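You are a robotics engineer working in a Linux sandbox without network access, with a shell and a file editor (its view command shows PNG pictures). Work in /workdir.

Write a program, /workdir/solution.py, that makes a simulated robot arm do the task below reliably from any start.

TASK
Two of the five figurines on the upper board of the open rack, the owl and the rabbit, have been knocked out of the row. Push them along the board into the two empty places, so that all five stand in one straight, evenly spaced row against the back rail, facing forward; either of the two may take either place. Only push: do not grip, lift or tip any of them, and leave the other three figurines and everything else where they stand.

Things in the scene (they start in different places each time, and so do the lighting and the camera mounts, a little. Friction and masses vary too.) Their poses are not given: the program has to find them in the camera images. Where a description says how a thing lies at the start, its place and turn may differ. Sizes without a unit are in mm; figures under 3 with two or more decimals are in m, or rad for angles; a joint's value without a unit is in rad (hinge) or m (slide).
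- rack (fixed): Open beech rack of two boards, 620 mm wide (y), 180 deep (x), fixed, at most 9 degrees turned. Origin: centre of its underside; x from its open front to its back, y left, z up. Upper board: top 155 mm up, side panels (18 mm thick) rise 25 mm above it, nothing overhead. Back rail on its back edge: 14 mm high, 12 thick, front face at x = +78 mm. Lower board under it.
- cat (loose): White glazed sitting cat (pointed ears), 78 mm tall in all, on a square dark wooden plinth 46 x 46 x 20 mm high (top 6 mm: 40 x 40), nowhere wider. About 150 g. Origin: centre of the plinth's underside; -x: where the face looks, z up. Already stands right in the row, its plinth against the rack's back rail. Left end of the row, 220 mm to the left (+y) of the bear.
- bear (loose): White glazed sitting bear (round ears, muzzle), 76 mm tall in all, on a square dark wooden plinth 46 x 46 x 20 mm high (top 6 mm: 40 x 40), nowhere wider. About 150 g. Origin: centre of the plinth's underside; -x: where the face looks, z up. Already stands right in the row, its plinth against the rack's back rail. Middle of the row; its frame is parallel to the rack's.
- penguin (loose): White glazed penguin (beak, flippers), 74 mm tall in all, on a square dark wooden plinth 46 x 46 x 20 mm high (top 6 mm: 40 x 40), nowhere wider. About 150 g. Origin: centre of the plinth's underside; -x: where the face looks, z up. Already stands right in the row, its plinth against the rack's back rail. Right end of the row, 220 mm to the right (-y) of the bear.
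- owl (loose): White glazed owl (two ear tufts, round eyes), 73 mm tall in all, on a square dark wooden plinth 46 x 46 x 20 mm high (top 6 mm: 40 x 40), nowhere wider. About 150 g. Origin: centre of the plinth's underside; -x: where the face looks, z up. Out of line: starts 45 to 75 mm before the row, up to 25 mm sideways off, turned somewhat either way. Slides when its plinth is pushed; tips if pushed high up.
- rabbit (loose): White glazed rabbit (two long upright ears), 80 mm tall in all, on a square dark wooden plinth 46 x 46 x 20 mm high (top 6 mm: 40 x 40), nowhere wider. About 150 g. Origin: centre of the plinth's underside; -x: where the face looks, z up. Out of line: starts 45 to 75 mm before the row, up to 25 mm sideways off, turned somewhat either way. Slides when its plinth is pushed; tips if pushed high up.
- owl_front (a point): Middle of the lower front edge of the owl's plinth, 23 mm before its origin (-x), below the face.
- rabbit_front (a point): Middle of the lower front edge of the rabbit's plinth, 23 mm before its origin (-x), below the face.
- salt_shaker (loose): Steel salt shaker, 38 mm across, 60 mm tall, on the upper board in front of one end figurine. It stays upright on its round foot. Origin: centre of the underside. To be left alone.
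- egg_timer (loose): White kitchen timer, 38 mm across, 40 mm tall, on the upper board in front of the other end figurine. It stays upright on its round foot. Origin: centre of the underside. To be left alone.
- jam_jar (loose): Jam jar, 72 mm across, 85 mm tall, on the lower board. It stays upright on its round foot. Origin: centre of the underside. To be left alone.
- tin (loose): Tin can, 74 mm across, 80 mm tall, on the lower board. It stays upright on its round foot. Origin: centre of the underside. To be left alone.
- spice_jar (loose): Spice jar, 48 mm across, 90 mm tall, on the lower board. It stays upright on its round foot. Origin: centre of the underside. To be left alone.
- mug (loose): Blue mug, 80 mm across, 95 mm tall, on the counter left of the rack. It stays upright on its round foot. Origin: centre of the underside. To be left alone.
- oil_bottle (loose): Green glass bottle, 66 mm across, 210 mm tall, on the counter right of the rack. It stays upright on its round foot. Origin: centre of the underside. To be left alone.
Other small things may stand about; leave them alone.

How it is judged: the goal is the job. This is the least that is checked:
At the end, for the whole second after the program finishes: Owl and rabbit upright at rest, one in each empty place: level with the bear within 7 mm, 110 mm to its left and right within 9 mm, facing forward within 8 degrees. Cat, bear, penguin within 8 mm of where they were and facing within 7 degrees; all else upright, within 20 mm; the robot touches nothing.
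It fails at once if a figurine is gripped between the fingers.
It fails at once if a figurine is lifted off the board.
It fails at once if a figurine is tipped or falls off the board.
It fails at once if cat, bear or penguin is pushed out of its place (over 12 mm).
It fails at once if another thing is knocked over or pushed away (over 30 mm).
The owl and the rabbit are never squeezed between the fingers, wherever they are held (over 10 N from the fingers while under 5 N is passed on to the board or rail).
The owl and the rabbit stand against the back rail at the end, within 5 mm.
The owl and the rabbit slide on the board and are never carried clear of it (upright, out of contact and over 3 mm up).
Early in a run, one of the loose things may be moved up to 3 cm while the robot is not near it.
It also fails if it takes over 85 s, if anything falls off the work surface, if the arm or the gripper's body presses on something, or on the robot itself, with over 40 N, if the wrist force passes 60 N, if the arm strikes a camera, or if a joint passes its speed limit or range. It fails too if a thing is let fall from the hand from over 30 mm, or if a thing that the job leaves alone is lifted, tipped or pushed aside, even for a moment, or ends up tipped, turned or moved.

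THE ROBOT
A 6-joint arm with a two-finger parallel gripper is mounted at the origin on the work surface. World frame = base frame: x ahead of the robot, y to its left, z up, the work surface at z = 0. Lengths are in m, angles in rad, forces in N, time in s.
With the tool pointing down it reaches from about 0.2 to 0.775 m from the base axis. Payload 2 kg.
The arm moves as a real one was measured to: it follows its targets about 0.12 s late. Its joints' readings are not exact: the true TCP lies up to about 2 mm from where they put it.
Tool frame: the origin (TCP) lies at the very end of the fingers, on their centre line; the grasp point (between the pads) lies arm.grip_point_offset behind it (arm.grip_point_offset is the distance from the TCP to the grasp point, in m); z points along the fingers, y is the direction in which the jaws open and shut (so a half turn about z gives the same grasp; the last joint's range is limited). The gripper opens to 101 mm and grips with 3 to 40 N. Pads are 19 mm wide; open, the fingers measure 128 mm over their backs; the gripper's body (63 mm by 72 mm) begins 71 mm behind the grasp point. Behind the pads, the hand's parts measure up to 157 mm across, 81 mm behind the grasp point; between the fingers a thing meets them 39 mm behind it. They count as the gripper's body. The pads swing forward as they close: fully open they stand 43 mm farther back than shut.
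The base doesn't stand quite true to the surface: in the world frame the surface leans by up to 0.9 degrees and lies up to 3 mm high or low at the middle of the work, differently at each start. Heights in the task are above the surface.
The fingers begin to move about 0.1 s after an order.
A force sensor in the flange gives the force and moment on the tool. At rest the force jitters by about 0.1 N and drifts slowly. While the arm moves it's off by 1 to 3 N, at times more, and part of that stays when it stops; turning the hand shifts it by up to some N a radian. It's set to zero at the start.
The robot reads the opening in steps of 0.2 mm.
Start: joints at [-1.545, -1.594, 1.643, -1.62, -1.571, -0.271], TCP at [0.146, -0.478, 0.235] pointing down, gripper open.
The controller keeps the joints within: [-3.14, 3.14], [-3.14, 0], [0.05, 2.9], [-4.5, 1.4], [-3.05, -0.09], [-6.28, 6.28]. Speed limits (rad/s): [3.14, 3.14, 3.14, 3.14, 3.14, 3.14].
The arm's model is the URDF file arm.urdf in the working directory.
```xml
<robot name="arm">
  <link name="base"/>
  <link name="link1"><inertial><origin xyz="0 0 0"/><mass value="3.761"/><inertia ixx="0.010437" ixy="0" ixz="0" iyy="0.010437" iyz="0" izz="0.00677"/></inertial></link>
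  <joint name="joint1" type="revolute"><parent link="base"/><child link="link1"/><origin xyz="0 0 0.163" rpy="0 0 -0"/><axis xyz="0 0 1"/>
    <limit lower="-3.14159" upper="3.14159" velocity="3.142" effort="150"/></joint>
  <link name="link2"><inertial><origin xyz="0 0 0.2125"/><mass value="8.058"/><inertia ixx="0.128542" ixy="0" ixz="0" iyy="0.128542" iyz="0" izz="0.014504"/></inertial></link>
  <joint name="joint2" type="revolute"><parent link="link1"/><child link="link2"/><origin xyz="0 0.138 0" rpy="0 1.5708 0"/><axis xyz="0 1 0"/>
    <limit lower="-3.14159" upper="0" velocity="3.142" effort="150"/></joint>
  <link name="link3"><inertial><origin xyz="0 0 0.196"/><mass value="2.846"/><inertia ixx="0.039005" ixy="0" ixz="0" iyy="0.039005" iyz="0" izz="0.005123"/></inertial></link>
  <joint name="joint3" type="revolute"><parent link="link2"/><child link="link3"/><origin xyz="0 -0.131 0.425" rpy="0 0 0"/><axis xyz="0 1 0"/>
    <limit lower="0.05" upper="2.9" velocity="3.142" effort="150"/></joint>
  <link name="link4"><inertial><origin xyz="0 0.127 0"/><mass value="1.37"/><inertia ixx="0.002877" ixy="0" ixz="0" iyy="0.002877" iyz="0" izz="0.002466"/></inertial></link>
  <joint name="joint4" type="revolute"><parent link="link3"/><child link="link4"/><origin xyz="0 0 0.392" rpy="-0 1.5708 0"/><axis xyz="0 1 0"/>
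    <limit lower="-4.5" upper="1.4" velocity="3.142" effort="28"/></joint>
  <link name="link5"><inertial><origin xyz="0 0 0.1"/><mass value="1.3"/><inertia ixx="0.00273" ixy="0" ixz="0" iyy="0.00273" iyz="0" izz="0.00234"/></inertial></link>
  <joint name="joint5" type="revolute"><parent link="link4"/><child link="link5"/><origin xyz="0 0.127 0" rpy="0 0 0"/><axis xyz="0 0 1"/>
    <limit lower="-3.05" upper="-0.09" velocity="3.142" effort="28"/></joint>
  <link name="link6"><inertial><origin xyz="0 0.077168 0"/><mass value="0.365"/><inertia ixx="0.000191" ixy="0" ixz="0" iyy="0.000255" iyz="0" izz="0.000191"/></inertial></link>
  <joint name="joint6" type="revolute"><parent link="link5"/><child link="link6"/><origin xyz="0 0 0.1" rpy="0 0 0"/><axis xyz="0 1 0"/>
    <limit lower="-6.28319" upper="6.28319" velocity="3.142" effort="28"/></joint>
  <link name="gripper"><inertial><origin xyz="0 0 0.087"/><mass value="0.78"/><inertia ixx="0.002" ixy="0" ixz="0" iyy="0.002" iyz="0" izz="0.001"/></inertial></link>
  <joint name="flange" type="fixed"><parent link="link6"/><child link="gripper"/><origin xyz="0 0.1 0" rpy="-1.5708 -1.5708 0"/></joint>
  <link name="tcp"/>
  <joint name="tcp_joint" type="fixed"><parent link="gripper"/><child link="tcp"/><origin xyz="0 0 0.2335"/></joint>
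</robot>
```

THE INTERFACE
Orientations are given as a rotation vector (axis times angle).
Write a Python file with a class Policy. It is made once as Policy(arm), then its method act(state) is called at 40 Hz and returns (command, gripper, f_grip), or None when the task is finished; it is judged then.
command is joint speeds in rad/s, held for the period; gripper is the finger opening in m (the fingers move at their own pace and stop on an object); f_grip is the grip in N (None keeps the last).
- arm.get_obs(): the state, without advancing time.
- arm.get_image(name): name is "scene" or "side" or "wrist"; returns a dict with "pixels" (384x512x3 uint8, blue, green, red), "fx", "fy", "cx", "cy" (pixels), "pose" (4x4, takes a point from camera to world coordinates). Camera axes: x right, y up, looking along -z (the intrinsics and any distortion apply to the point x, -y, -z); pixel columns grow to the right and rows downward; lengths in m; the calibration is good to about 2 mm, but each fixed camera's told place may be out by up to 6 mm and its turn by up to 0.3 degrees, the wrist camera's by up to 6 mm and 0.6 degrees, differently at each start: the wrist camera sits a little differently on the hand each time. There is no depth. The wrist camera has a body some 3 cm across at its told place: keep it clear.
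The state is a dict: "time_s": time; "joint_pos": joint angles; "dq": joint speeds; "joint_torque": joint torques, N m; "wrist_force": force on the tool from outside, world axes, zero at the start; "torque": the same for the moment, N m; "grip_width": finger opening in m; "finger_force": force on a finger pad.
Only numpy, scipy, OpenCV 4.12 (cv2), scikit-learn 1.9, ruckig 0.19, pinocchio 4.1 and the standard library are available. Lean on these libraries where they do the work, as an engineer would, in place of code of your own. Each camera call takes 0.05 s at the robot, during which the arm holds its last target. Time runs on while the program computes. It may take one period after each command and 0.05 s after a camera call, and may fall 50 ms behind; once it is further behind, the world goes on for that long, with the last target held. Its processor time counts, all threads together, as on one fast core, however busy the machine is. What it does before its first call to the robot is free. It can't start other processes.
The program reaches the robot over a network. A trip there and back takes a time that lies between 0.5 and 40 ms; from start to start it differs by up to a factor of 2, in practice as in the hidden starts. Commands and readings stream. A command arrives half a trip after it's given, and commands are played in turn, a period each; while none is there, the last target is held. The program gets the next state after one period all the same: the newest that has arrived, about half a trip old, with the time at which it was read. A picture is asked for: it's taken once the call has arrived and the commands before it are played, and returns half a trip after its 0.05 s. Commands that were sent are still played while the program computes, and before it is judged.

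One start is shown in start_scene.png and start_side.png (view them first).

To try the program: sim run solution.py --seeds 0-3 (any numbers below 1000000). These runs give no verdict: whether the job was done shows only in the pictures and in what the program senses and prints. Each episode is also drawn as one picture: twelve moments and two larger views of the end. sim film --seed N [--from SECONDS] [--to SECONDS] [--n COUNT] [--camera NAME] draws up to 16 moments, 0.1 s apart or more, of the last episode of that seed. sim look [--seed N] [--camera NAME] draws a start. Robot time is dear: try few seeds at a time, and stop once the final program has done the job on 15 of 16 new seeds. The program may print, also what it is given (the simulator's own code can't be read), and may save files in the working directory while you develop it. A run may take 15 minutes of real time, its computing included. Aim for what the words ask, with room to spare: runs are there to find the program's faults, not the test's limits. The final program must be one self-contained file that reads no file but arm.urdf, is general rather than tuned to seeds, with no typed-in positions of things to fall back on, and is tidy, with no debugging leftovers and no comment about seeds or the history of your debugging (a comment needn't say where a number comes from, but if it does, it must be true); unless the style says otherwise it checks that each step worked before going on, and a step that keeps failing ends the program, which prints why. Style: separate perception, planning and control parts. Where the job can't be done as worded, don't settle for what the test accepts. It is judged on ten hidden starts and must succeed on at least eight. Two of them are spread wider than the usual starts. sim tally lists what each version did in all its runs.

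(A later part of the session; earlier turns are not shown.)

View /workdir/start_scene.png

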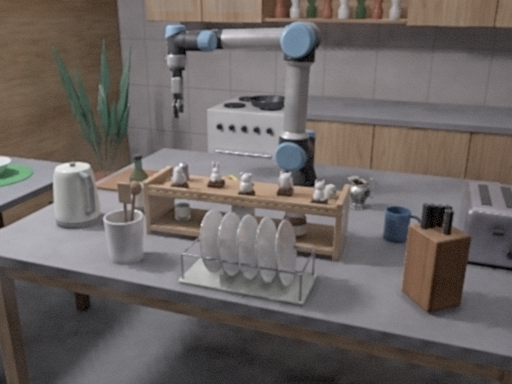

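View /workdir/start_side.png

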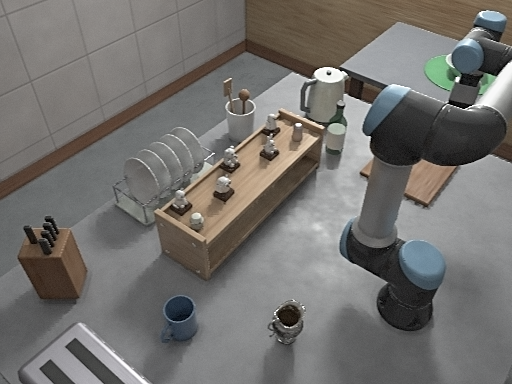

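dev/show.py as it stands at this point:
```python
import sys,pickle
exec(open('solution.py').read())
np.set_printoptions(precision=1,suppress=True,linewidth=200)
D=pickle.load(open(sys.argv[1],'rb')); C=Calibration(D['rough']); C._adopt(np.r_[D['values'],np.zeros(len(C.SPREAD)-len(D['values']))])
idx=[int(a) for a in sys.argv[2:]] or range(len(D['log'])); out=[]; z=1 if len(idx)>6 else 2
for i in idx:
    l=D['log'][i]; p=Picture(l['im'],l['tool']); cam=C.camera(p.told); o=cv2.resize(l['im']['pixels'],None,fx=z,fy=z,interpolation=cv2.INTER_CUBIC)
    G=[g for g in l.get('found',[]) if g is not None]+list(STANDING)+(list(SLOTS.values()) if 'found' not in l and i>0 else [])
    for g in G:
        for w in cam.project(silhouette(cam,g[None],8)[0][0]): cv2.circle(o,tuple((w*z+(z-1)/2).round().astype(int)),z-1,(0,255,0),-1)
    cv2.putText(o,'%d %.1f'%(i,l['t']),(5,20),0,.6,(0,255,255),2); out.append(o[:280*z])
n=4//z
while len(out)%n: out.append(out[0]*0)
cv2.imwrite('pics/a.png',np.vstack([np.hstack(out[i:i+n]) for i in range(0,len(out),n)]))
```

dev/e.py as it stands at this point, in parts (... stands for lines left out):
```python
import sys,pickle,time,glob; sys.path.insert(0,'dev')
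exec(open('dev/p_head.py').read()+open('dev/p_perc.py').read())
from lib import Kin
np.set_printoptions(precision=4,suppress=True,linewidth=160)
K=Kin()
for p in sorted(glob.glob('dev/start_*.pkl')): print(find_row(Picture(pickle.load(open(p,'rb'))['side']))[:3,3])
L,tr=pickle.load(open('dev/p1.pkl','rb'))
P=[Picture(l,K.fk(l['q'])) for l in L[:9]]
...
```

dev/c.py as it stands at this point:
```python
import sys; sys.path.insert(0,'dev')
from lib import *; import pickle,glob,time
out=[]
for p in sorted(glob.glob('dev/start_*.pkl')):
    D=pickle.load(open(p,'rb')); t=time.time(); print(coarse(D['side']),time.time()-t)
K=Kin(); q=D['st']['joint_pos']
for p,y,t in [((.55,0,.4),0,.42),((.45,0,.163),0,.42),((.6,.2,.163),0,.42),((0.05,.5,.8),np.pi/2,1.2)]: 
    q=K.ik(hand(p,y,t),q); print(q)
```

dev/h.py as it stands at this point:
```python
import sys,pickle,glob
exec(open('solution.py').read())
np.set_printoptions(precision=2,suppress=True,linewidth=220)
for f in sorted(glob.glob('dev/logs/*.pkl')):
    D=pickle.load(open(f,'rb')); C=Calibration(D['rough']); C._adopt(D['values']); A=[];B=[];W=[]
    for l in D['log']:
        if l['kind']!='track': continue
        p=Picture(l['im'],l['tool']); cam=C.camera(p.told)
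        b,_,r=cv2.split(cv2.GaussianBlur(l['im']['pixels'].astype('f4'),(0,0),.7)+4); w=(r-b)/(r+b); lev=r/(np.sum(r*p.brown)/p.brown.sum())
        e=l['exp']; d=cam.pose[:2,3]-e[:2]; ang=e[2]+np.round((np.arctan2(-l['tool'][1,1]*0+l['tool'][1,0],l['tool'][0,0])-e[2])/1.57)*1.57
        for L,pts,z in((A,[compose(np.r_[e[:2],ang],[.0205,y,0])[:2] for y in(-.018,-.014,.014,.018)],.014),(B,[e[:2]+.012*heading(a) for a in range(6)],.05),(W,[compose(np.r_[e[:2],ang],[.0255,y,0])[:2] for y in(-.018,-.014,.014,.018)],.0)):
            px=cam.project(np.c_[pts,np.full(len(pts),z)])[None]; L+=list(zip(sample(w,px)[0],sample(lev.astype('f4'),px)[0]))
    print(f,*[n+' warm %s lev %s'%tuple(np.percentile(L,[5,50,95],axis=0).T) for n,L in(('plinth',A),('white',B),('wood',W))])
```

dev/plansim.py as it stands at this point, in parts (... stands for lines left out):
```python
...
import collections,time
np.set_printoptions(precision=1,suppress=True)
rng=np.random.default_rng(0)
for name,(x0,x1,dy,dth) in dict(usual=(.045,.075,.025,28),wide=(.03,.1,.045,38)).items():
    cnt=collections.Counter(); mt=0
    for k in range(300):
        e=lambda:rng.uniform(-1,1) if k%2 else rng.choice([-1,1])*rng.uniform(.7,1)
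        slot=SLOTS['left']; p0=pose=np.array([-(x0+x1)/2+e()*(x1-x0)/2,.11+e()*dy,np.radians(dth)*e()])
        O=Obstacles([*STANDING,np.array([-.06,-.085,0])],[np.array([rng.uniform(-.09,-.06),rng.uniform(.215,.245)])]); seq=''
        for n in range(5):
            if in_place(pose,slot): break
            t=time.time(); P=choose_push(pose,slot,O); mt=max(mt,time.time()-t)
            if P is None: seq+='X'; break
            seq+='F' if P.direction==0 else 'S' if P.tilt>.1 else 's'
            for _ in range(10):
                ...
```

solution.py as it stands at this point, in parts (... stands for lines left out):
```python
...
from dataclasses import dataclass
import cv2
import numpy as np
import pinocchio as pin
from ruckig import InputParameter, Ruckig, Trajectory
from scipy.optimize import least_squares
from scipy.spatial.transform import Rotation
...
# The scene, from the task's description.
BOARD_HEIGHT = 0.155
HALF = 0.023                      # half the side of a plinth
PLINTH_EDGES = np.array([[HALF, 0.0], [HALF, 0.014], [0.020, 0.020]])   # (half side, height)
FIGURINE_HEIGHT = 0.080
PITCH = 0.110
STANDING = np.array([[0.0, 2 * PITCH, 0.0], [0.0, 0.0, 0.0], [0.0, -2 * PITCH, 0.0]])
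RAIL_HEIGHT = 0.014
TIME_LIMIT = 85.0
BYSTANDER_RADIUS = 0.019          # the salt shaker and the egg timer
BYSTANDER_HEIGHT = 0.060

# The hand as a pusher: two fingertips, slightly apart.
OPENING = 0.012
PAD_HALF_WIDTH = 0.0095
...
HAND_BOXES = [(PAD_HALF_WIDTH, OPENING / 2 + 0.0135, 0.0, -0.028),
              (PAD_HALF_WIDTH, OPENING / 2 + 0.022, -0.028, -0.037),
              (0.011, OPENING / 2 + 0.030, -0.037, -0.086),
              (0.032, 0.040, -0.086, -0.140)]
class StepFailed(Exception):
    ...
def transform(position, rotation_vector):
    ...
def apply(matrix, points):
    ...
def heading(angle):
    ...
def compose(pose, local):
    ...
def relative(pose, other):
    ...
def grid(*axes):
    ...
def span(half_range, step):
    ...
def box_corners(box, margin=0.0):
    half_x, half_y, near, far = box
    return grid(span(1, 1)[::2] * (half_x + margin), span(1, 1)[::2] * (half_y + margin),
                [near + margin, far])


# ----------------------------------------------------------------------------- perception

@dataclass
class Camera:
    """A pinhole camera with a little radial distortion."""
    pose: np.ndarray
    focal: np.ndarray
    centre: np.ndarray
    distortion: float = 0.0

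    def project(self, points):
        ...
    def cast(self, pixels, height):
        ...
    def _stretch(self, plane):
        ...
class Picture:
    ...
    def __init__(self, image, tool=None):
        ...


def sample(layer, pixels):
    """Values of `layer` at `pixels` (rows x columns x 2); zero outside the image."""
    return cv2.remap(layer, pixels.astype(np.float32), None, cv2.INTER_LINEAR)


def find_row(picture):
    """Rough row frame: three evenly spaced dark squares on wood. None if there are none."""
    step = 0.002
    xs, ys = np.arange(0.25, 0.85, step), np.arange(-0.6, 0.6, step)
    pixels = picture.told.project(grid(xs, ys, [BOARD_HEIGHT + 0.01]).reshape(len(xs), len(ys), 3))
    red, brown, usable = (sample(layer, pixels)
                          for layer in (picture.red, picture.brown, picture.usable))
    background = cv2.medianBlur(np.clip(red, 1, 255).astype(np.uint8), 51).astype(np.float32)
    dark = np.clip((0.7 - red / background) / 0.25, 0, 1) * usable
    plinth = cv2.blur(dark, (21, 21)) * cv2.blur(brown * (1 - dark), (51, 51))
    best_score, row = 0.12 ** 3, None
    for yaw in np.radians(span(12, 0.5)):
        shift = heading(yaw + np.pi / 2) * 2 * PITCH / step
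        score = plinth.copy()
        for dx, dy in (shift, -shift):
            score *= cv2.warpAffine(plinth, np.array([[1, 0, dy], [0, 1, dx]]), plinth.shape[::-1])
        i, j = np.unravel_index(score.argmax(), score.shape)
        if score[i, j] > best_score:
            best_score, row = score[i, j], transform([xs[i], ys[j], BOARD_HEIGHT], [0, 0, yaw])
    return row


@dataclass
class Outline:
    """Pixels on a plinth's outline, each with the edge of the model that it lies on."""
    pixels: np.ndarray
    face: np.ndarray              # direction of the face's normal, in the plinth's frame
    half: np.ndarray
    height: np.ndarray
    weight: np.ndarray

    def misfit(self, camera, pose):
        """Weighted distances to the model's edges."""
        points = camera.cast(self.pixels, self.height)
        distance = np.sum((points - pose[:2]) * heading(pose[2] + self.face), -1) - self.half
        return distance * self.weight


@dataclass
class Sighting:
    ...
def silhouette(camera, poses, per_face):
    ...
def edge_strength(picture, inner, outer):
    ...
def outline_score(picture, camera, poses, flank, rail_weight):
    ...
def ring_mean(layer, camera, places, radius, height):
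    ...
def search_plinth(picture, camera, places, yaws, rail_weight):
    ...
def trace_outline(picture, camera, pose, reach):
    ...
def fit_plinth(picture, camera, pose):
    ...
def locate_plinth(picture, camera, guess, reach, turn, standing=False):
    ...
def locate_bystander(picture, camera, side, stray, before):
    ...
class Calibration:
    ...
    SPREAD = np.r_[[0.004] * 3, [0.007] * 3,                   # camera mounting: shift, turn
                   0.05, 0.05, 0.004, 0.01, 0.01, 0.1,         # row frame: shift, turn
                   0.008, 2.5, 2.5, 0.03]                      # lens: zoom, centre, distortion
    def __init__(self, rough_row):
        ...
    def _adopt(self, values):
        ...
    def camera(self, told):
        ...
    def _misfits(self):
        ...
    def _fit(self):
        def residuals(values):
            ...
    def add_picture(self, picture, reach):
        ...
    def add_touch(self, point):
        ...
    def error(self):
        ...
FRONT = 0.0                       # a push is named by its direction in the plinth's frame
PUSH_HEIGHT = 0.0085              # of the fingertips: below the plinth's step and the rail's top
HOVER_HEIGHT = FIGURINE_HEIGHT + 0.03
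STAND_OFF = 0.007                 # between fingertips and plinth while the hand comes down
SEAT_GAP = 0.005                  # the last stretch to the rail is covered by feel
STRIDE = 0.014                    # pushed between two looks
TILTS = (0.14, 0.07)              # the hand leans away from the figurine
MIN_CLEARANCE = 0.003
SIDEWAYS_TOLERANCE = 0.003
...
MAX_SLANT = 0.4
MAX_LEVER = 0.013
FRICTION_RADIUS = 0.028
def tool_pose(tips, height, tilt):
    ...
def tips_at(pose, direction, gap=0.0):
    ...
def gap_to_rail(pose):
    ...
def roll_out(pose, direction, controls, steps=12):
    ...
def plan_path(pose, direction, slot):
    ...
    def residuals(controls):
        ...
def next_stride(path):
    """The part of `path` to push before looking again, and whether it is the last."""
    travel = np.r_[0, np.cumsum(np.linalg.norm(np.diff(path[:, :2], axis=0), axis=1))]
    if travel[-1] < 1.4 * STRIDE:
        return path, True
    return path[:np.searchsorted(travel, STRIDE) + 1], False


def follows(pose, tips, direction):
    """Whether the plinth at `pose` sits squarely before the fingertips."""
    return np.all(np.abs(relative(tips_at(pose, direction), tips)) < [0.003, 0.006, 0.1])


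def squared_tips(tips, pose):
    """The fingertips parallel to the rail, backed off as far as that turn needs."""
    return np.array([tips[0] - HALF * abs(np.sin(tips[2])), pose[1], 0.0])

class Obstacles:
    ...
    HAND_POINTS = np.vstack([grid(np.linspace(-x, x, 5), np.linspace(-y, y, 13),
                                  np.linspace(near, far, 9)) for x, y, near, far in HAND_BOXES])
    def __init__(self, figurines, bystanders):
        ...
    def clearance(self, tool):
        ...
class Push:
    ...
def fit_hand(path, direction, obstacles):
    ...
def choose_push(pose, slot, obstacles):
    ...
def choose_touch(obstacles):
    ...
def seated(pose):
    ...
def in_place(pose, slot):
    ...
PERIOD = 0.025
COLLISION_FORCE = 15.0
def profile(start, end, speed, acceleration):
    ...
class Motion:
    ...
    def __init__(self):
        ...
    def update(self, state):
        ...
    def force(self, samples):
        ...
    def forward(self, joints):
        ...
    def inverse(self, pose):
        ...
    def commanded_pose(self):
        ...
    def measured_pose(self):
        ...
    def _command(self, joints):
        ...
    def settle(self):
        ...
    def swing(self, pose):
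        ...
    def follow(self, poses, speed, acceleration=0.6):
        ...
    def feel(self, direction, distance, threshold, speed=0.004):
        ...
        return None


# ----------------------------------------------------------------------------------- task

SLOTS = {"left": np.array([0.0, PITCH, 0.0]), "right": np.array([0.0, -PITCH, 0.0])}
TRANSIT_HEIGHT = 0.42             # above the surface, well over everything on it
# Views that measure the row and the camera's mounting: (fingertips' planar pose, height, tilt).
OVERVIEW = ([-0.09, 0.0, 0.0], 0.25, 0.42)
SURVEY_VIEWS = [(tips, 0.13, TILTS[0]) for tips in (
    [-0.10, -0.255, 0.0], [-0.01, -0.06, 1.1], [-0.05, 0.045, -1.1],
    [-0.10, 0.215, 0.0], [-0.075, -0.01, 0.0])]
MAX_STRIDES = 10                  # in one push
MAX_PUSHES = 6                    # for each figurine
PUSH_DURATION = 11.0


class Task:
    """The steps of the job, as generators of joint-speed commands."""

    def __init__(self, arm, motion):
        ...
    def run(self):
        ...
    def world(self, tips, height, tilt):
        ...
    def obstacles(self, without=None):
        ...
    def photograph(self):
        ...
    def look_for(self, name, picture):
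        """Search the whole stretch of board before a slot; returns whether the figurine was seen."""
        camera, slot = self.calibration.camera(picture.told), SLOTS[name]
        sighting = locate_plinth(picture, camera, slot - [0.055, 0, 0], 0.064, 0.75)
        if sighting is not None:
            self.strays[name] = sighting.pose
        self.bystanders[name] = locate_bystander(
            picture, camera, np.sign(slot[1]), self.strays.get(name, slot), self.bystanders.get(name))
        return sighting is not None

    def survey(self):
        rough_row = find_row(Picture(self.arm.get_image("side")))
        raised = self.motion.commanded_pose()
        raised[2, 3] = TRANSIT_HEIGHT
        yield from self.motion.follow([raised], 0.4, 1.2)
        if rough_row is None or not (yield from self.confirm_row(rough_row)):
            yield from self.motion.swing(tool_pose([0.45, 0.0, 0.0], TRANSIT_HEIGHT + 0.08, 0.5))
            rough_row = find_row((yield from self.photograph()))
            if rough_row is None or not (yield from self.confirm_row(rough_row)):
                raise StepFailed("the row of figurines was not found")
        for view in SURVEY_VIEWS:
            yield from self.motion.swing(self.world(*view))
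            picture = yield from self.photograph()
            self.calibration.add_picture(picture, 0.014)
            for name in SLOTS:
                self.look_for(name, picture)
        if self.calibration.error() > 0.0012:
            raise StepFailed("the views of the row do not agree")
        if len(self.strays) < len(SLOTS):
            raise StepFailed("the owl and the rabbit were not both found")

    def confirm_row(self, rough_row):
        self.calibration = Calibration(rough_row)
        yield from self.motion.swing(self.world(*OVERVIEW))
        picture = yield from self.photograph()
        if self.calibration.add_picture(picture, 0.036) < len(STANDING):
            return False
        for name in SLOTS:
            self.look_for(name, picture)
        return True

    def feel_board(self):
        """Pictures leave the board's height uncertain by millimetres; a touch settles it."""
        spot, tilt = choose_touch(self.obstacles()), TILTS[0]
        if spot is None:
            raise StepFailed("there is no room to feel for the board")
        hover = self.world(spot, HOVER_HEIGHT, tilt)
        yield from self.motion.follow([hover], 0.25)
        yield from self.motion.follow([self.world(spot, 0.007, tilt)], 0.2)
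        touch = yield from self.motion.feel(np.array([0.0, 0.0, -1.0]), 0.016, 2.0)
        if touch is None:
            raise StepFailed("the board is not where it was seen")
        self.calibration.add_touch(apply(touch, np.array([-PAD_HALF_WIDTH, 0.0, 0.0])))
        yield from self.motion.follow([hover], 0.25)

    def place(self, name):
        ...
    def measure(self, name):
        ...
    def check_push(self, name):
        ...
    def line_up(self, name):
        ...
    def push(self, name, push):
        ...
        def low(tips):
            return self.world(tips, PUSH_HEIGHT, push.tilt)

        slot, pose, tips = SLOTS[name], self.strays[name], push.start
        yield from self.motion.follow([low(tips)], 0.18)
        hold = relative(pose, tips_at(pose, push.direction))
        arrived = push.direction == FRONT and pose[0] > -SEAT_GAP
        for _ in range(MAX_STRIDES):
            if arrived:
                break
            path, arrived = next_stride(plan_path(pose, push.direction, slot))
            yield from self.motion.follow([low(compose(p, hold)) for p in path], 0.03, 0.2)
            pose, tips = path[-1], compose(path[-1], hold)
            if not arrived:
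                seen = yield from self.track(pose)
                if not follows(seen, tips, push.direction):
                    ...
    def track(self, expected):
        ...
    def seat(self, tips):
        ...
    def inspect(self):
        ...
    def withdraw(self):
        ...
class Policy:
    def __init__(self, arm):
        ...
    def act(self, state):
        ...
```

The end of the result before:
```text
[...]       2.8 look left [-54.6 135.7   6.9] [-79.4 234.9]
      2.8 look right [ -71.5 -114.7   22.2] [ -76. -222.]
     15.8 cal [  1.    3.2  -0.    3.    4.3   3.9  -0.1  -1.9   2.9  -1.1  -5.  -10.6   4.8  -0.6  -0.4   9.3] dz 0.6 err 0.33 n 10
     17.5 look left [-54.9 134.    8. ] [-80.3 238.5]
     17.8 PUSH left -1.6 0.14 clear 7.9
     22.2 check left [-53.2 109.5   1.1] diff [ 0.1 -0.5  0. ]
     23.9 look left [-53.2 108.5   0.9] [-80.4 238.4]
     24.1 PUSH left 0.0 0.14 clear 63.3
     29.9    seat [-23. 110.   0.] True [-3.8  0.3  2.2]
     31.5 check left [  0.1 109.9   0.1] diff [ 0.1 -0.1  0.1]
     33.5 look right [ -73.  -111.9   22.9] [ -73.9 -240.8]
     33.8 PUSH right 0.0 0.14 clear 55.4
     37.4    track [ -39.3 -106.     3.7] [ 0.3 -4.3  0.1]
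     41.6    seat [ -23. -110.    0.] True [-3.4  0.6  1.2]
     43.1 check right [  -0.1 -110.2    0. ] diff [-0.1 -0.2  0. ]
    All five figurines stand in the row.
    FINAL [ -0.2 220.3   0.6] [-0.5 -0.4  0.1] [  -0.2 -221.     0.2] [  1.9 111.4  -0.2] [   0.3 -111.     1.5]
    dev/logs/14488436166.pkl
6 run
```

```bash
cd /workdir; python - <<'E'
import pickle
exec(open('solution.py').read())
D=pickle.load(open('dev/logs/14403580359.pkl','rb')); print(D['rough'],D['values'],len(D['log']))
out=[]
for l in D['log']:
    p=Picture(l['im'],l['tool']); print(find_row(p))
    out.append(np.hstack([l['im']['pixels']]+[cv2.applyColorMap((a*255).astype('u1'),cv2.COLORMAP_JET) for a in(p.brown,p.dark)]))
    b,_,r=cv2.split(l['im']['pixels'].astype('f4')+4); print(np.percentile((r-b)/(r+b),[5,25,50,75,85,95]))
cv2.imwrite('pics/a.png',np.vstack(out))
E
python dev/show.py dev/logs/14488436166.pkl 14 15 >/dev/null 2>&1 --; ls -t pics | head -8
```

View /workdir/pics/a.png

```text
[[ 0.99756405 -0.06975647  0.          0.498     ]
 [ 0.06975647  0.99756405  0.         -0.018     ]
 [ 0.          0.          1.          0.155     ]
 [ 0.          0.          0.          1.        ]] [-2.33699419e-04 -3.00844762e-05  6.03929183e-04  1.53467910e-04
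  7.15059577e-04 -2.91409566e-05  4.49650422e-03 -3.66380321e-02
 -6.03688818e-04 -1.02666521e-03  7.15918730e-05  1.80149351e-02
 -9.99481170e-04  1.00262263e-01 -3.41937374e-02 -5.41054398e-03] 2
[[ 0.99357186 -0.11320321  0.          0.536     ]
 [ 0.11320321  0.99357186  0.          0.066     ]
 [ 0.          0.          1.          0.155     ]
 [ 0.          0.          0.          1.        ]]
[0.02834008 0.03278688 0.04081633 0.17647059 0.20141342 0.22580644]
None
[0.02531646 0.03092784 0.035533   0.1010453  0.1849315  0.21804512]
a.png
film_25_16.png
film_25_15.png
film_25_14.png
film_25_13.png
film_25_12.png
film_25_6.png
film_19_11.png
```

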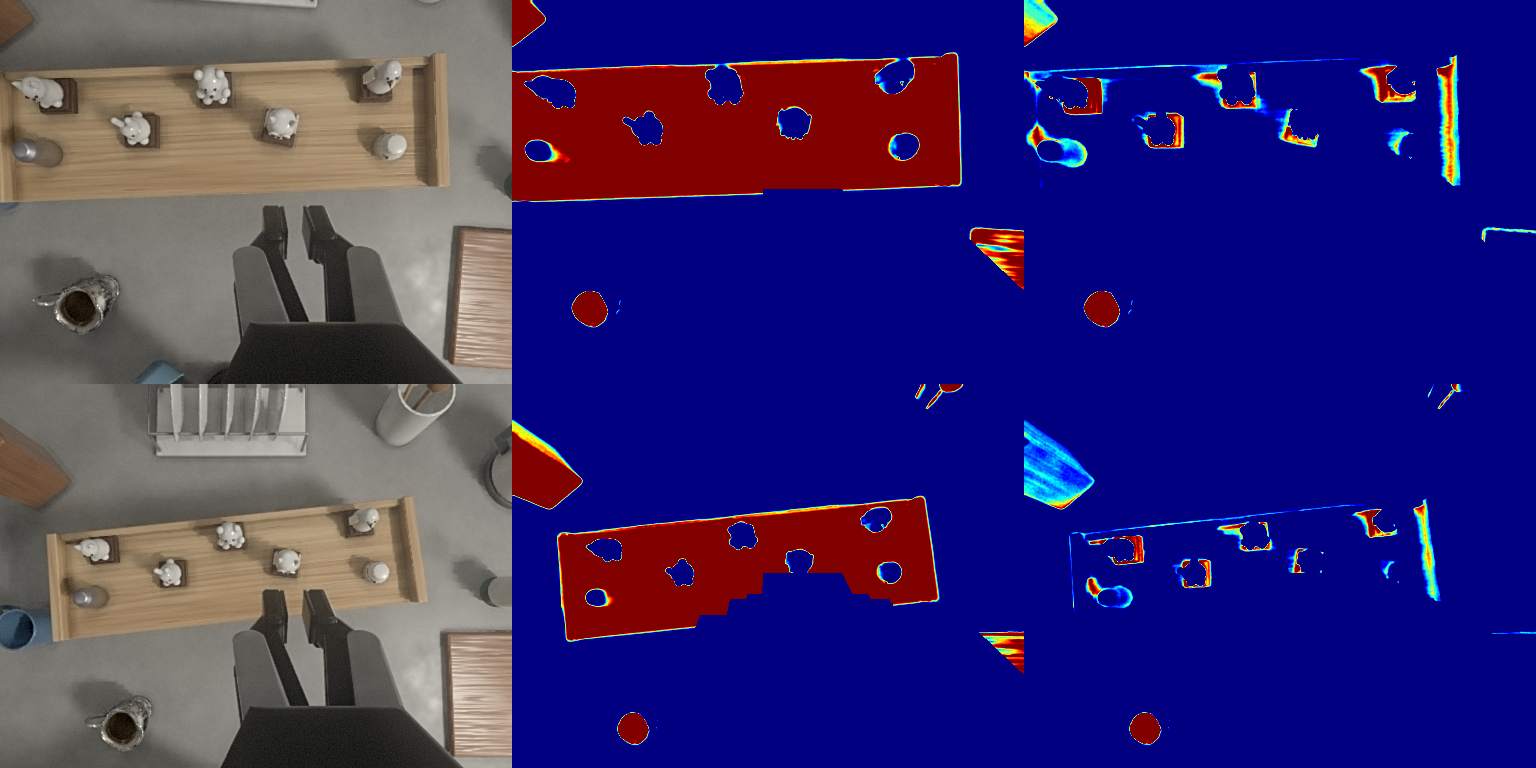

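```bash
cd /workdir; mkdir -p dev/side; cat > dev/probe2.py <<'E'
import pickle,time
class Policy:
    def __init__(s, arm): s.arm=arm
    def act(s, st):
        f='dev/side/%d.pkl'%(time.time_ns()//1000%10**11); pickle.dump(s.arm.get_image('side'),open(f,'wb')); print(f)
E
sim run dev/probe2.py --seeds 14,17-35 | grep -E "^seed|pkl" | paste - - | awk '{print $2,$NF}' | tr '\n' ' '
python - <<'E'
p=open('dev/p_perc.py').read()
a=p.index("def find_row"); b=p.index("@dataclass\nclass Outline")
p=p[:a]+'''def find_row(picture):
    """Rough row frame, from the pattern of all five figurines. None if it is not there."""
    step = 0.002
    xs, ys = np.arange(0.25, 0.85, step), np.arange(-0.6, 0.6, step)

    def from_above(layer, height):
        points = grid(xs, ys, [BOARD_HEIGHT + height]).reshape(len(xs), len(ys), 3)
        return sample(layer, picture.told.project(points))

    def shifted(layer, offset):
        matrix = np.array([[1, 0, -offset[1] / step], [0, 1, -offset[0] / step]])
        return cv2.warpAffine(layer, matrix, layer.shape[::-1])

    red, brown = from_above(picture.red, 0.01), from_above(picture.brown, 0.01)
    background = cv2.medianBlur(np.clip(red, 1, 255).astype(np.uint8), 51).astype(np.float32)
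    dark = np.clip((0.85 - red / background) / 0.35, 0, 1) * from_above(picture.usable, 0.01)
    body = cv2.blur(from_above(picture.grey, FIGURINE_HEIGHT / 2), (11, 11))
    wood = cv2.blur(brown * (1 - dark), (51, 51))
    figurine = np.sqrt(np.maximum(cv2.blur(dark, (23, 23)) * body, 0)) * wood
    stray = cv2.dilate(figurine, np.ones((41, 41)))
    best_score, row = 0.06 ** 5, None
    for yaw in np.radians(span(12, 1.0)):
        ahead, left = heading(yaw + np.array([0, np.pi / 2]))
        score = figurine.copy()
        for side in (1, -1):
            score *= shifted(figurine, side * 2 * PITCH * left)
            score *= shifted(stray, side * PITCH * left - STRAY_DISTANCE * ahead)
        i, j = np.unravel_index(score.argmax(), score.shape)
        if score[i, j] > best_score:
            best_score, row = score[i, j], transform([xs[i], ys[j], BOARD_HEIGHT], [0, 0, yaw])
    return row


'''+p[b:]
open('dev/p_perc.py','w').write(p)
h=open('dev/p_head.py').read()
h=h.replace("RAIL_HEIGHT = 0.014\n","STRAY_DISTANCE = 0.060            # the middle of the range in which the strays start, before the row\nRAIL_HEIGHT = 0.014\n")
open('dev/p_head.py','w').write(h)
r=open('dev/p_rest.py').read()
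r=r.replace("slot - [0.055, 0, 0], 0.064","slot - [STRAY_DISTANCE, 0, 0], 0.064")
open('dev/p_rest.py','w').write(r)
E
cat dev/p_head.py dev/p_perc.py dev/p_rest.py > solution.py
cat > dev/rows.py <<'E'
import pickle,glob,time
exec(open('solution.py').read().replace("    return row\n","    return row,best_score**.2\n"))
np.set_printoptions(precision=1,suppress=True)
out=[]
ims=[pickle.load(open(f,'rb')) for f in sorted(glob.glob('dev/side/*.pkl'))]+[pickle.load(open(f,'rb'))['side'] for f in glob.glob('dev/start_*.pkl')]
for im in ims:
    p=Picture(im); t=time.time(); row,s=find_row(p); o=im['pixels'].copy()
    if row is not None:
        print('%.2f'%s,row[:2,3]*1e3,end='; ')
        for u in p.told.project(apply(row,STANDING+[0,0,.01])): cv2.circle(o,tuple(u.round().astype(int)),2,(0,255,0),-1)
    out.append(o[70:310,90:410])
cv2.imwrite('pics/a.png',np.vstack([np.hstack(out[i:i+6]) for i in range(0,24,6)])); print(time.time()-t)
for f in sorted(glob.glob('dev/logs/*.pkl')):
    D=pickle.load(open(f,'rb')); C=Calibration(D['rough']); C._adopt(D['values'])
    for l in D['log'][:1 if len(D['log'])>2 else 2]:
        row,s=find_row(Picture(l['im'],l['tool'])); print(f,'%.2f'%s,None if row is None else (C.to_row@row)[:2,[3,0]].T.ravel()[[0,1,3]]*[1e3,1e3,57])
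E
python dev/rows.py
```

View /workdir/pics/a.png

```text
14: dev/side/14548215758.pkl 17: dev/side/14548566486.pkl 18: dev/side/14548569036.pkl 19: dev/side/14548645556.pkl 20: dev/side/14551036516.pkl 21: dev/side/14552047272.pkl 22: dev/side/14552072328.pkl 23: dev/side/14552256016.pkl 24: dev/side/14554693089.pkl 25: dev/side/14555721110.pkl 26: dev/side/14555792584.pkl 27: dev/side/14555882828.pkl 28: dev/side/14558078459.pkl 29: dev/side/14559479477.pkl 30: dev/side/14559621258.pkl 31: dev/side/14559304206.pkl 32: dev/side/14561785346.pkl 33: dev/side/14562783655.pkl 34: dev/side/14563286590.pkl 35: dev/side/14563305442.pkl 0.42 [534.  76.]; 0.25 [588. -14.]; 0.44 [576.  96.]; 0.46 [586. -48.]; 0.39 [658.  14.]; 0.44 [546. -36.]; 0.09 [592.  46.]; 0.42 [506.  86.]; 0.42 [656.  28.]; 0.40 [ 578. -136.]; 0.41 [562.  74.]; 0.43 [ 576. -114.]; 0.31 [494. -16.]; 0.39 [586. -18.]; 0.41 [570. 102.]; 0.44 [520.  34.]; 0.35 [516.  38.]; 0.41 [542.  96.]; 0.39 [544.  10.]; 0.34 [556. -52.]; 0.44 [608. 138.]; 0.42 [556. -14.]; 0.48 [574.  84.]; 0.41 [606. -50.]; 0.20454025268554688
dev/logs/14025951279.pkl 0.40 [-9.8  1.2 -0.9]
dev/logs/14027284639.pkl 0.38 [-4.2  4.4  0.5]
dev/logs/14029631139.pkl 0.39 [-2.1  3.4 -1.2]
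dev/logs/14035208419.pkl 0.39 [-4.6  5.8  0.1]
dev/logs/14193448194.pkl 0.42 [-8.7  1.5  0.7]
dev/logs/14194126850.pkl 0.41 [-11.9   2.4   0.1]
dev/logs/14196651609.pkl 0.39 [-6.3 -2.8  0.2]
dev/logs/14203339225.pkl 0.41 [-8.5  2.8  0.1]
dev/logs/14237909083.pkl 0.37 [-9.8 -2.  -0.9]
dev/logs/14239787966.pkl 0.41 [-11.6  10.7  -0.1]
dev/logs/14403580359.pkl 0.38 [ 43.  112.9   1. ]
dev/logs/14403580359.pkl 0.32 [ 45.2 114.7   1. ]
dev/logs/14435295791.pkl 0.39 [-5.   6.2 -0.6]
dev/logs/14436474820.pkl 0.41 [-11.9   2.4   0.1]
dev/logs/14441971870.pkl 0.38 [-6.9 -3.8  0. ]
dev/logs/14449719105.pkl 0.38 [-10.6  10.1  -0.2]
dev/logs/14488436166.pkl 0.35 [-10.    3.4   0.6]
```

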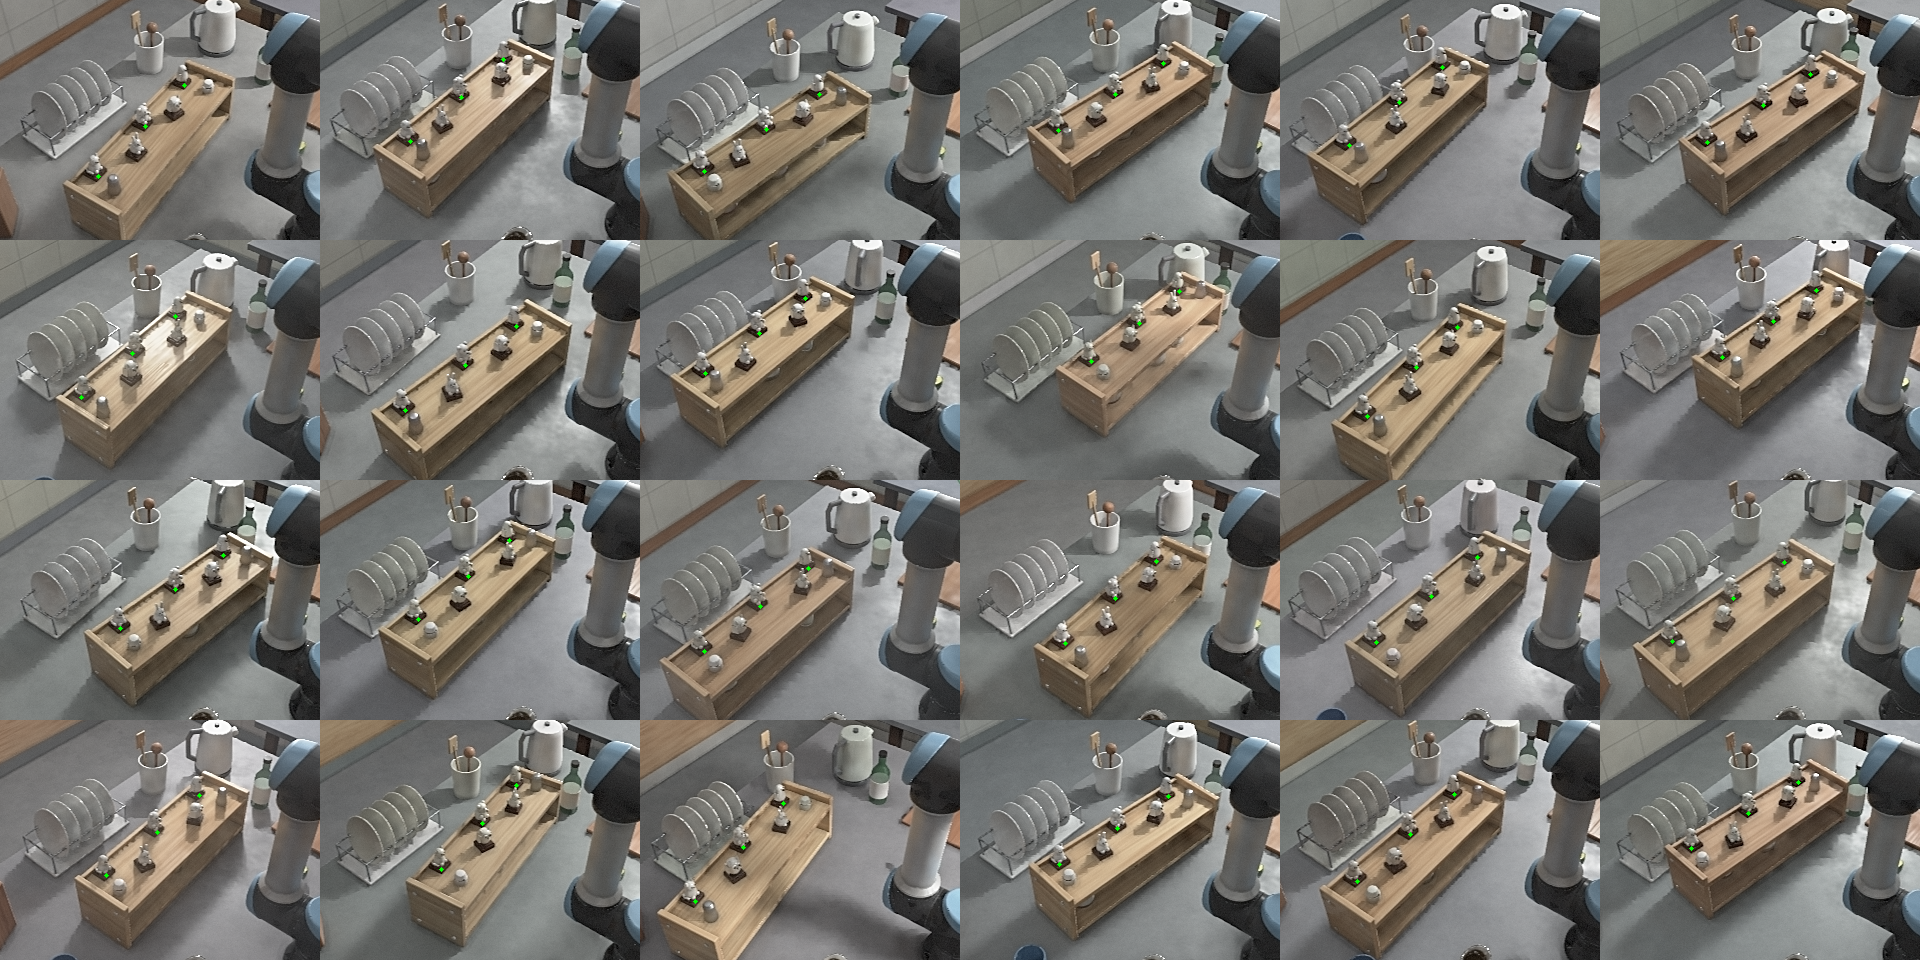

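```bash
cd /workdir; python - <<'E'
def rep(s,a,b):
    assert a in s,a
    return s.replace(a,b)
r=open('dev/p_rest.py').read()
a=r.index("    def confirm_row"); b=r.index("    def feel_board")
r=r[:a]+'''    def confirm_row(self, rough_row):
        """Look at the row from above and start the calibration; returns whether it is there."""
        yield from self.motion.swing(rough_row @ tool_pose(*OVERVIEW))
        picture = yield from self.photograph()
        row = find_row(picture)
        if row is None:
            return False
        self.calibration = Calibration(row)
        if self.calibration.add_picture(picture, 0.024) < 2:
            return False
        for name in SLOTS:
            self.look_for(name, picture)
        return True

'''+r[b:]
r=rep(r,'''        for view in SURVEY_VIEWS:
''','''        seen = 0
        for view in SURVEY_VIEWS:
''')
r=rep(r,"            self.calibration.add_picture(picture, 0.014)\n","            seen += self.calibration.add_picture(picture, 0.014)\n")
r=rep(r,"if self.calibration.error() > 0.0012:","if seen < 3 or self.calibration.error() > 0.0012:")
r=rep(r,'''def follows(pose, tips, direction):
    """Whether the plinth at `pose` sits squarely before the fingertips."""
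    return np.all(np.abs(relative(tips_at(pose, direction), tips)) < [0.003, 0.006, 0.1])
''','''def follows(seen, expected, tips, direction):
    """Whether the plinth went where it was pushed and still sits squarely before the tips."""
    askew = relative(tips_at(seen, direction), tips)
    return np.linalg.norm((seen - expected)[:2]) < 0.003 and np.all(np.abs(askew) < [0.003, 0.006, 0.1])
''')
r=rep(r,"follows(seen, tips, push","follows(seen, pose, tips, push")
r=rep(r,"tool_pose([0.45, 0.0, 0.0], TRANSIT_HEIGHT + 0.08, 0.5)","tool_pose(*LOOKOUT)")
r=rep(r,"# Views that measure","# In the world frame: a wide look ahead of the robot, if the side camera does not show the row.\nLOOKOUT = ([0.42, 0.0, 0.0], 0.52, 0.5)\n# Views that measure")
open('dev/p_rest.py','w').write(r)
E
sed -i 's/\.036 if/.024 if/' dev/bench.py; rm dev/logs/14403580359.pkl
cat dev/p_head.py dev/p_perc.py dev/p_rest.py > solution.py; cat solution.py dev/p_dbg.py > dev/dbg.py; sim run dev/dbg.py --seeds 14,17,20,22,25,28 | grep -v -E "drawn|printed"
```

```text
seed 14: ran (38.61 s, 1.2 s of it while the program computed)
  peaks (forces smoothed over 0.04 s; joint_speed as a share of its limit): {'wrist_N': 7.55, 'joint_speed': 0.41}
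      2.8 look left [-53.3 107.4  -1.8] [-80.4 234.2]
      2.8 look right [-56.1 -88.  -11. ] [ -89.6 -216.1]
     16.7 cal [-0.8  2.6  0.4 -0.3 -0.7  1.7  9.6 -3.9 -0.3  1.3 -6.1  3.7  3.1  0.5 -0.4 10.2] dz -1.4 err 0.31 n 10
     18.0 look left [-53.8 105.   -1.2] [-80.1 238.1]
     18.3 PUSH left 0.0 0.14 clear 63.2
     24.3    seat [-23.1 109.9   0. ] True [-3.4  0.   1.6]
     25.9 check left [ -0.2 110.2  -0. ] diff [-0.2  0.3 -0. ]
     27.6 look right [-57.2 -86.6 -13.2] [ -80.4 -219.8]
     27.8 PUSH right 0.0 0.14 clear 55.9
     34.2    seat [ -23.2 -110.     0. ] True [-3.  -0.4  1.9]
     35.7 check right [  -0.9 -109.7    0. ] diff [-0.9  0.2  0. ]
    All five figurines stand in the row.
    FINAL [ -0.1 221.1   0.2] [ 0.3  0.6 -0.7] [   0.3 -221.     0. ] [  0.3 113.5  -0.1] [   1.5 -108.7    0.7]
    dev/logs/14636311003.pkl
seed 17: ran (39.08 s, 1.07 s of it while the program computed)
  peaks (forces smoothed over 0.04 s; joint_speed as a share of its limit): {'wrist_N': 6.65, 'joint_speed': 0.41}
      2.7 look left [-46.8 126.2 -17. ] [-80.6 236. ]
      2.7 look right [ -57.2 -135.2    2.1] [ -82.9 -223.5]
     16.3 cal [ 1.5 -1.7 -4.7  0.3  0.   7.9  5.7 -3.3  1.9  7.6 -6.7 11.7  4.4  1.5 -0.8 -0. ] dz -1.1 err 0.26 n 10
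     17.8 look left [-46.3 126.8 -17.2] [-80.7 238.6]
     18.2 PUSH left 0.0 0.14 clear 33.6
     23.9    seat [-23.9 110.    0. ] True [-3.2 -0.5  1.5]
     25.5 check left [ -0.3 110.2  -0.3] diff [-0.3  0.2 -0.3]
     27.5 look right [ -58.  -135.6    3.8] [ -80.8 -241.4]
     27.8 PUSH right 0.0 0.14 clear 41.4
     34.7    seat [ -23.5 -110.1    0. ] True [-3.6  1.   1.8]
     36.3 check right [   0.3 -110.    -0.3] diff [ 0.3  0.1 -0.3]
    All five figurines stand in the row.
    FINAL [ -0.1 220.8   0.2] [0.1 0.4 0.1] [  -0.6 -220.3    0.9] [  0.4 108.4  -2.8] [  -4.1 -109.4   -0.2]
    dev/logs/14637459804.pkl
seed 20: ran (41.53 s, 1.23 s of it while the program computed)
  peaks (forces smoothed over 0.04 s; joint_speed as a share of its limit): {'wrist_N': 6.38, 'joint_speed': 0.41}
      2.8 look left [-73.5  87.1  -1.3] [-80. 231.]
      2.8 look right [ -75.  -118.4   14.5] [ -81.1 -221.9]
     16.0 cal [ 0.8 -0.7 -1.1  5.1  0.7  1.7  8.6 -5.3  1.7 -1.2 -3.6 -9.9  7.   0.3  0.2  2.2] dz 1.1 err 0.31 n 10
     17.2 look left [-73.5  87.4  -1.3] [-79.9 234.4]
     17.6 PUSH left 0.0 0.14 clear 76.8
     25.3    seat [-23.  109.9   0. ] True [-2.8  0.7  1.8]
     26.8 check left [  0.1 110.3   0.3] diff [0.1 0.3 0.3]
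     28.9 look right [ -75.9 -119.2   16.3] [ -81.4 -241.3]
     29.1 PUSH right 0.0 0.14 clear 52.7
     31.5    track [ -58.5 -114.5   10.7] [ 0.6 -1.5  5.2]
     32.7    track [ -40.6 -111.9    8.9] [ 1.2  1.4 -4.9]
     37.1    seat [ -23.1 -110.     0. ] True [-3.1  0.6  2.4]
     38.7 check right [  -0.  -109.8    0.2] diff [-0.   0.2  0.2]
    All five figurines stand in the row.
    FINAL [ -0.4 220.6  -0. ] [-0.3  0.6 -0. ] [  -0.  -221.3    0.5] [  1.2 109.9  -0.4] [   1.4 -109.9   -0.3]
    dev/logs/14640064773.pkl
seed 22: ran (44.16 s, 1.23 s of it while the program computed)
  peaks (forces smoothed over 0.04 s; joint_speed as a share of its limit): {'wrist_N': 7.44, 'joint_speed': 0.41}
      2.9 look left [-65.1  97.3  -6.2] [-89.4 235.8]
      2.9 look right [ -71.9 -115.3   -5. ] [ -75.6 -218. ]
     16.7 cal [ 0.4  2.   2.1 -1.   2.1 -3.1 10.2  0.4 -1.1 -1.5 -3.  -6.8  3.2  1.  -1.   1.5] dz -1.0 err 0.27 n 10
     17.9 look left [-66.7  96.   -3.7] [-88.1 236.4]
     18.3 PUSH left 0.0 0.14 clear 73.8
     25.1    seat [-23.5 110.    0. ] True [-3.2  0.8  1.9]
     26.6 check left [  0.2 110.4   0.1] diff [0.2 0.4 0.1]
     28.5 look right [ -73.5 -116.8   -4.9] [ -73.  -239.3]
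     28.8 PUSH right 0.0 0.14 clear 64.5
     34.2    track [ -10.  -110.7    1.1] [ 9.4  0.1 -0.7]
     35.8 check right [  -8.1 -110.2    1. ] diff [ 1.9  0.6 -0.2]
     36.3 look right [  -8.1 -110.     0.6] [ -73.  -239.3]
     36.6 PUSH right 0.0 0.14 clear 50.3
     39.7    seat [ -23.3 -110.     0. ] True [-3.6  0.9  1.5]
     41.3 check right [   0.3 -109.9   -0.3] diff [ 0.3  0.1 -0.3]
    All five figurines stand in the row.
    FINAL [  0.1 221.1  -0.4] [ 0.5 -0.6 -0.3] [   0.6 -220.4    1.1] [  2.  112.4  -0.7] [  -0.  -113.4   -0.5]
    dev/logs/14645085473.pkl
seed 25: ran (37.26 s, 1.12 s of it while the program computed)
  peaks (forces smoothed over 0.04 s; joint_speed as a share of its limit): {'wrist_N': 6.72, 'joint_speed': 0.41}
      2.5 look left [-50.6  93.6   5. ] [-79.8 220.3]
      2.5 look right [ -49.5 -121.9   -6.5] [ -78.2 -243.3]
     15.5 cal [ 4.4  1.2  2.2 -1.1 -0.9 -0.1  8.2 -7.9  1.7  2.8 -2.3 13.5  5.9  0.   0.3  2.1] dz 1.1 err 0.37 n 10
     16.6 look left [-52.3  92.3   5.5] [-77.3 238.8]
     16.9 PUSH left 0.0 0.14 clear 57.2
     23.4    seat [-22.6 109.9   0. ] True [-2.9  0.6  1.4]
     24.9 check left [ -0.4 110.2   0.6] diff [-0.4  0.3  0.6]
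     26.8 look right [ -52.3 -121.5   -6.1] [ -79.1 -245.9]
     27.1 PUSH right 0.0 0.14 clear 59.1
     32.8    seat [ -22.7 -110.     0. ] True [-3.4  0.7  2. ]
     34.3 check right [  -1.  -109.8    0.6] diff [-1.   0.2  0.6]
    All five figurines stand in the row.
    FINAL [ -0.  220.6  -0.8] [-0.1  0.  -0.4] [   1.  -220.9    0.7] [  1.3 112.4   0.3] [   2.2 -108.6   -0.1]
    dev/logs/14681476565.pkl
seed 28: ran (40.93 s, 1.16 s of it while the program computed)
  peaks (forces smoothed over 0.04 s; joint_speed as a share of its limit): {'wrist_N': 7.89, 'joint_speed': 0.41}
      2.7 look left [-73.5 136.6 -17.9] [-88.7 221.7]
      2.7 look right [ -60.4 -106.7  -15.3] [ -83.4 -238.7]
     16.7 cal [ 4.1 -0.  -0.6 -4.6  2.8  1.5  5.3 -5.5  2.4  2.7 -4.1 -1.8  2.5  1.5 -2.6  3.4] dz -1.2 err 0.29 n 10
     18.1 look left [-75.  133.4 -18.4] [-85.9 239.3]
     18.5 PUSH left 0.0 0.14 clear 34.5
     26.4    seat [-24.1 110.    0. ] True [-3.7  0.2  2.2]
     28.0 check left [ -0.3 110.8  -0.7] diff [-0.3  0.8 -0.7]
     29.7 look right [ -60.8 -104.2  -16.5] [ -82.4 -244.4]
     30.0 PUSH right 0.0 0.14 clear 59.9
     36.5    seat [ -23.8 -110.     0. ] True [-3.5  0.6  2.4]
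     38.1 check right [   0.1 -110.1   -0. ] diff [ 0.1 -0.1 -0. ]
    All five figurines stand in the row.
    FINAL [ -0.5 220.7  -0.3] [-0.4 -0.2 -0. ] [  -0.1 -219.7    1. ] [ -0.5 113.8   0.1] [   0.5 -109.2    2.5]
    dev/logs/14683392248.pkl
6 run
```

```bash
cd /workdir; sed -i 's/^PUSH_DURATION = 11.0/PUSH_DURATION = 14.0              # a push, its check and the last look/' dev/p_rest.py; cat dev/p_head.py dev/p_perc.py dev/p_rest.py > solution.py
sed -i 's/dict(usual=.*)\.items/dict(x13=(.04,.08,.033,34),x15=(.037,.083,.038,38)).items/; s/rng.uniform(.215,.245)/rng.uniform(.228,.245)/' dev/plansim.py; python dev/plansim.py
cat > dev/p_audit.py <<'E'

_T2=Task
class Task(_T2):
    def inspect(s):
        try: yield from _T2.inspect(s)
        finally: pass
        R=[]
        for y in(.22,.11,0,-.11,-.22):
            yield from s.motion.swing(s.world([-.05,y-.005,0],.13,.14)); p=yield from s.photograph(); LOG.pop()
            x=locate_plinth(p,s.calibration.camera(p.told),np.array([0,y,0.]),.012,.2,True); R.append(mm(x.pose) if x else None)
        print('AUDIT',*R)
E
cat > dev/p_fault.py <<'E'

_T3=Task; _fr=find_row; _n=[0]
def find_row(p):
    _n[0]+=1
    return None if _n[0]==1 else _fr(p)
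class Task(_T3):
    done=set()
    def push(s,n,p):
        true=SLOTS[n].copy()
        if p.direction==0 and n not in s.done:
            s.done.add(n); SLOTS[n][1]+=.008*np.sign(s.strays[n][1]-true[1])
        r=yield from _T3.push(s,n,p); SLOTS[n][:]=true
        return r
E
cat solution.py dev/p_dbg.py dev/p_audit.py dev/p_fault.py > dev/fault.py; sim run dev/fault.py --seeds 14,25 | grep -v -E "printed"
```

```text
x13 Counter({'F': 189, 'SF': 104, 'sF': 6, 'FS': 1}) 0.03193330764770508
X? [-37.1 143.  -34.7] [-37.1 143.  -34.7]
x15 Counter({'F': 181, 'SF': 102, 'FS': 10, 'sF': 4, 'Fs': 2, 'X?': 1}) 0.032309532165527344
seed 14: ran (69.22 s, 1.21 s of it while the program computed)
  peaks (forces smoothed over 0.04 s; joint_speed as a share of its limit): {'wrist_N': 7.23, 'joint_speed': 0.7}
     17.7 cal [-1.6  2.5  0.2 -0.1 -0.8  1.5  9.5 -4.  -0.4 -1.8 -5.4  3.6  5.4 -0.4 -0.3  9.1] dz -1.6 err 0.24 n 10
     18.9 look left [-53.8 105.   -1.4] [-80.1 237.7]
     19.2 PUSH left 0.0 0.14 clear 63.2
     25.4    seat [-23. 102.   0.] True [-3.6 -0.1  1.8]
     26.9 check left [ -0.3 102.2  -0.1] diff [-0.3  0.2 -0.1]
     28.5 look left [  0.4 102.2  -0.8] [-80.1 237.7]
     28.8 PUSH left 1.6 0.14 clear 5.5
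     32.1 check left [  0.4 110.1  -1. ] diff [-0.2  0.1 -0.7]
     33.8 look left [ -0.6 110.3  -0.6] [-79.8 237.9]
     34.0 PUSH left 0.0 0.14 clear 48.3
     37.5    seat [-23.1 110.3   0. ] True [-3.  -0.6  2.2]
     39.0 check left [ -0.3 110.5  -0.1] diff [-0.3  0.2 -0.1]
     40.7 look right [-57.1 -86.5 -13.4] [ -80.2 -219.4]
     40.9 PUSH right 0.0 0.14 clear 55.7
     47.2    seat [ -23.1 -102.     0. ] True [-2.7 -0.4  1.4]
     48.8 check right [  -0.8 -101.7    0.5] diff [-0.8  0.3  0.5]
     50.4 look right [  -0.  -100.4    0.5] [ -80.2 -219.4]
     50.7 PUSH right -1.6 0.14 clear 5.8
     54.1 check right [   0.1 -109.8    0.2] diff [ 0.1  0.2 -0. ]
     55.8 look right [  -0.5 -110.6   -0.4] [ -80.2 -219.4]
     56.0 PUSH right 0.0 0.14 clear 46.5
     59.3    seat [ -23.1 -110.6    0. ] True [-3.1 -0.2  1.7]
     60.9 check right [  -0.8 -110.3    0.8] diff [-0.8  0.3  0.8]
    All five figurines stand in the row.
    FINAL [  0.6 220.1  -1.8] [0.3 0.  0. ] [   0.3 -220.6   -0. ] [  0.3 112.7  -0.4] [   1.6 -110.7    0.5]
    AUDIT [ -0.7 220.8  -0.2] [  0.3 110.5   0. ] [-0.9 -0.1 -0.1] [  -0.3 -110.9   -0. ] [  -0.6 -220.4    0. ]
    dev/logs/14821131711.pkl
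seed 25: ran (66.62 s, 1.05 s of it while the program computed)
  peaks (forces smoothed over 0.04 s; joint_speed as a share of its limit): {'wrist_N': 6.59, 'joint_speed': 0.68}
     16.5 cal [ 3.9  0.9  2.7  0.5 -0.3 -1.6  8.4 -7.9  1.8  2.3 -3.2 13.6  3.  -0.5 -0.1 13. ] dz 1.3 err 0.34 n 10
     17.7 look left [-52.3  92.4   5.3] [-77.3 238.6]
     17.9 PUSH left 0.0 0.14 clear 57.4
     23.5    seat [-22.8 102.    0. ] True [-3.4  1.1  2.1]
     25.1 check left [ -0.5 102.3  -0. ] diff [-0.5  0.3 -0. ]
     26.7 look left [  0.3 101.4   0.2] [-77.3 238.6]
     27.0 PUSH left 1.6 0.14 clear 5.0
     30.4 check left [  0.3 109.4   0.2] diff [-0.1 -0.6  0.2]
     32.0 look left [ -0.5 110.3  -0. ] [-77.  238.9]
     32.3 PUSH left 0.0 0.14 clear 48.5
     35.5    seat [-22.8 110.3   0. ] True [-3.9  0.8  2.3]
     37.0 check left [ -0.5 110.3  -0.2] diff [-0.5 -0.  -0.2]
     38.9 look right [ -52.6 -121.3   -6.6] [ -79.6 -245.7]
     39.2 PUSH right 0.0 0.14 clear 58.9
     44.7    seat [ -23.1 -118.     0. ] True [-2.6  0.6  1.1]
     46.3 check right [  -0.8 -118.    -0.1] diff [-0.8  0.1 -0.1]
     47.9 look right [   0.1 -118.6   -0.1] [ -79.6 -245.7]
     48.2 PUSH right 1.6 0.14 clear 5.4
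     51.6 check right [   0.2 -110.4   -0. ] diff [ 0.  -0.4  0. ]
     53.2 look right [  -0.6 -109.8    0.5] [ -79.6 -245.7]
     53.5 PUSH right 0.0 0.14 clear 48.8
     56.9    seat [ -23.1 -109.8    0. ] True [-2.9  1.3  0.8]
     58.4 check right [  -0.8 -109.8   -0.1] diff [-0.8  0.  -0.1]
    All five figurines stand in the row.
    FINAL [  0.2 220.4  -0.1] [ 0.  -0.1 -0.2] [   0.4 -221.3    0. ] [  1.4 112.2  -0.5] [   2.2 -109.     0. ]
    AUDIT [  0.1 220.9  -0.7] [  0.3 110.2  -0.4] [-0.4 -0.2 -0.5] [  -0.2 -109.9   -0.2] [  -0.3 -220.6    0.1]
    dev/logs/14824952598.pkl
seed 14 drawn, picture: /workdir/pics/film_53_14.png
seed 25 drawn, picture: /workdir/pics/film_53_25.png
2 run
```

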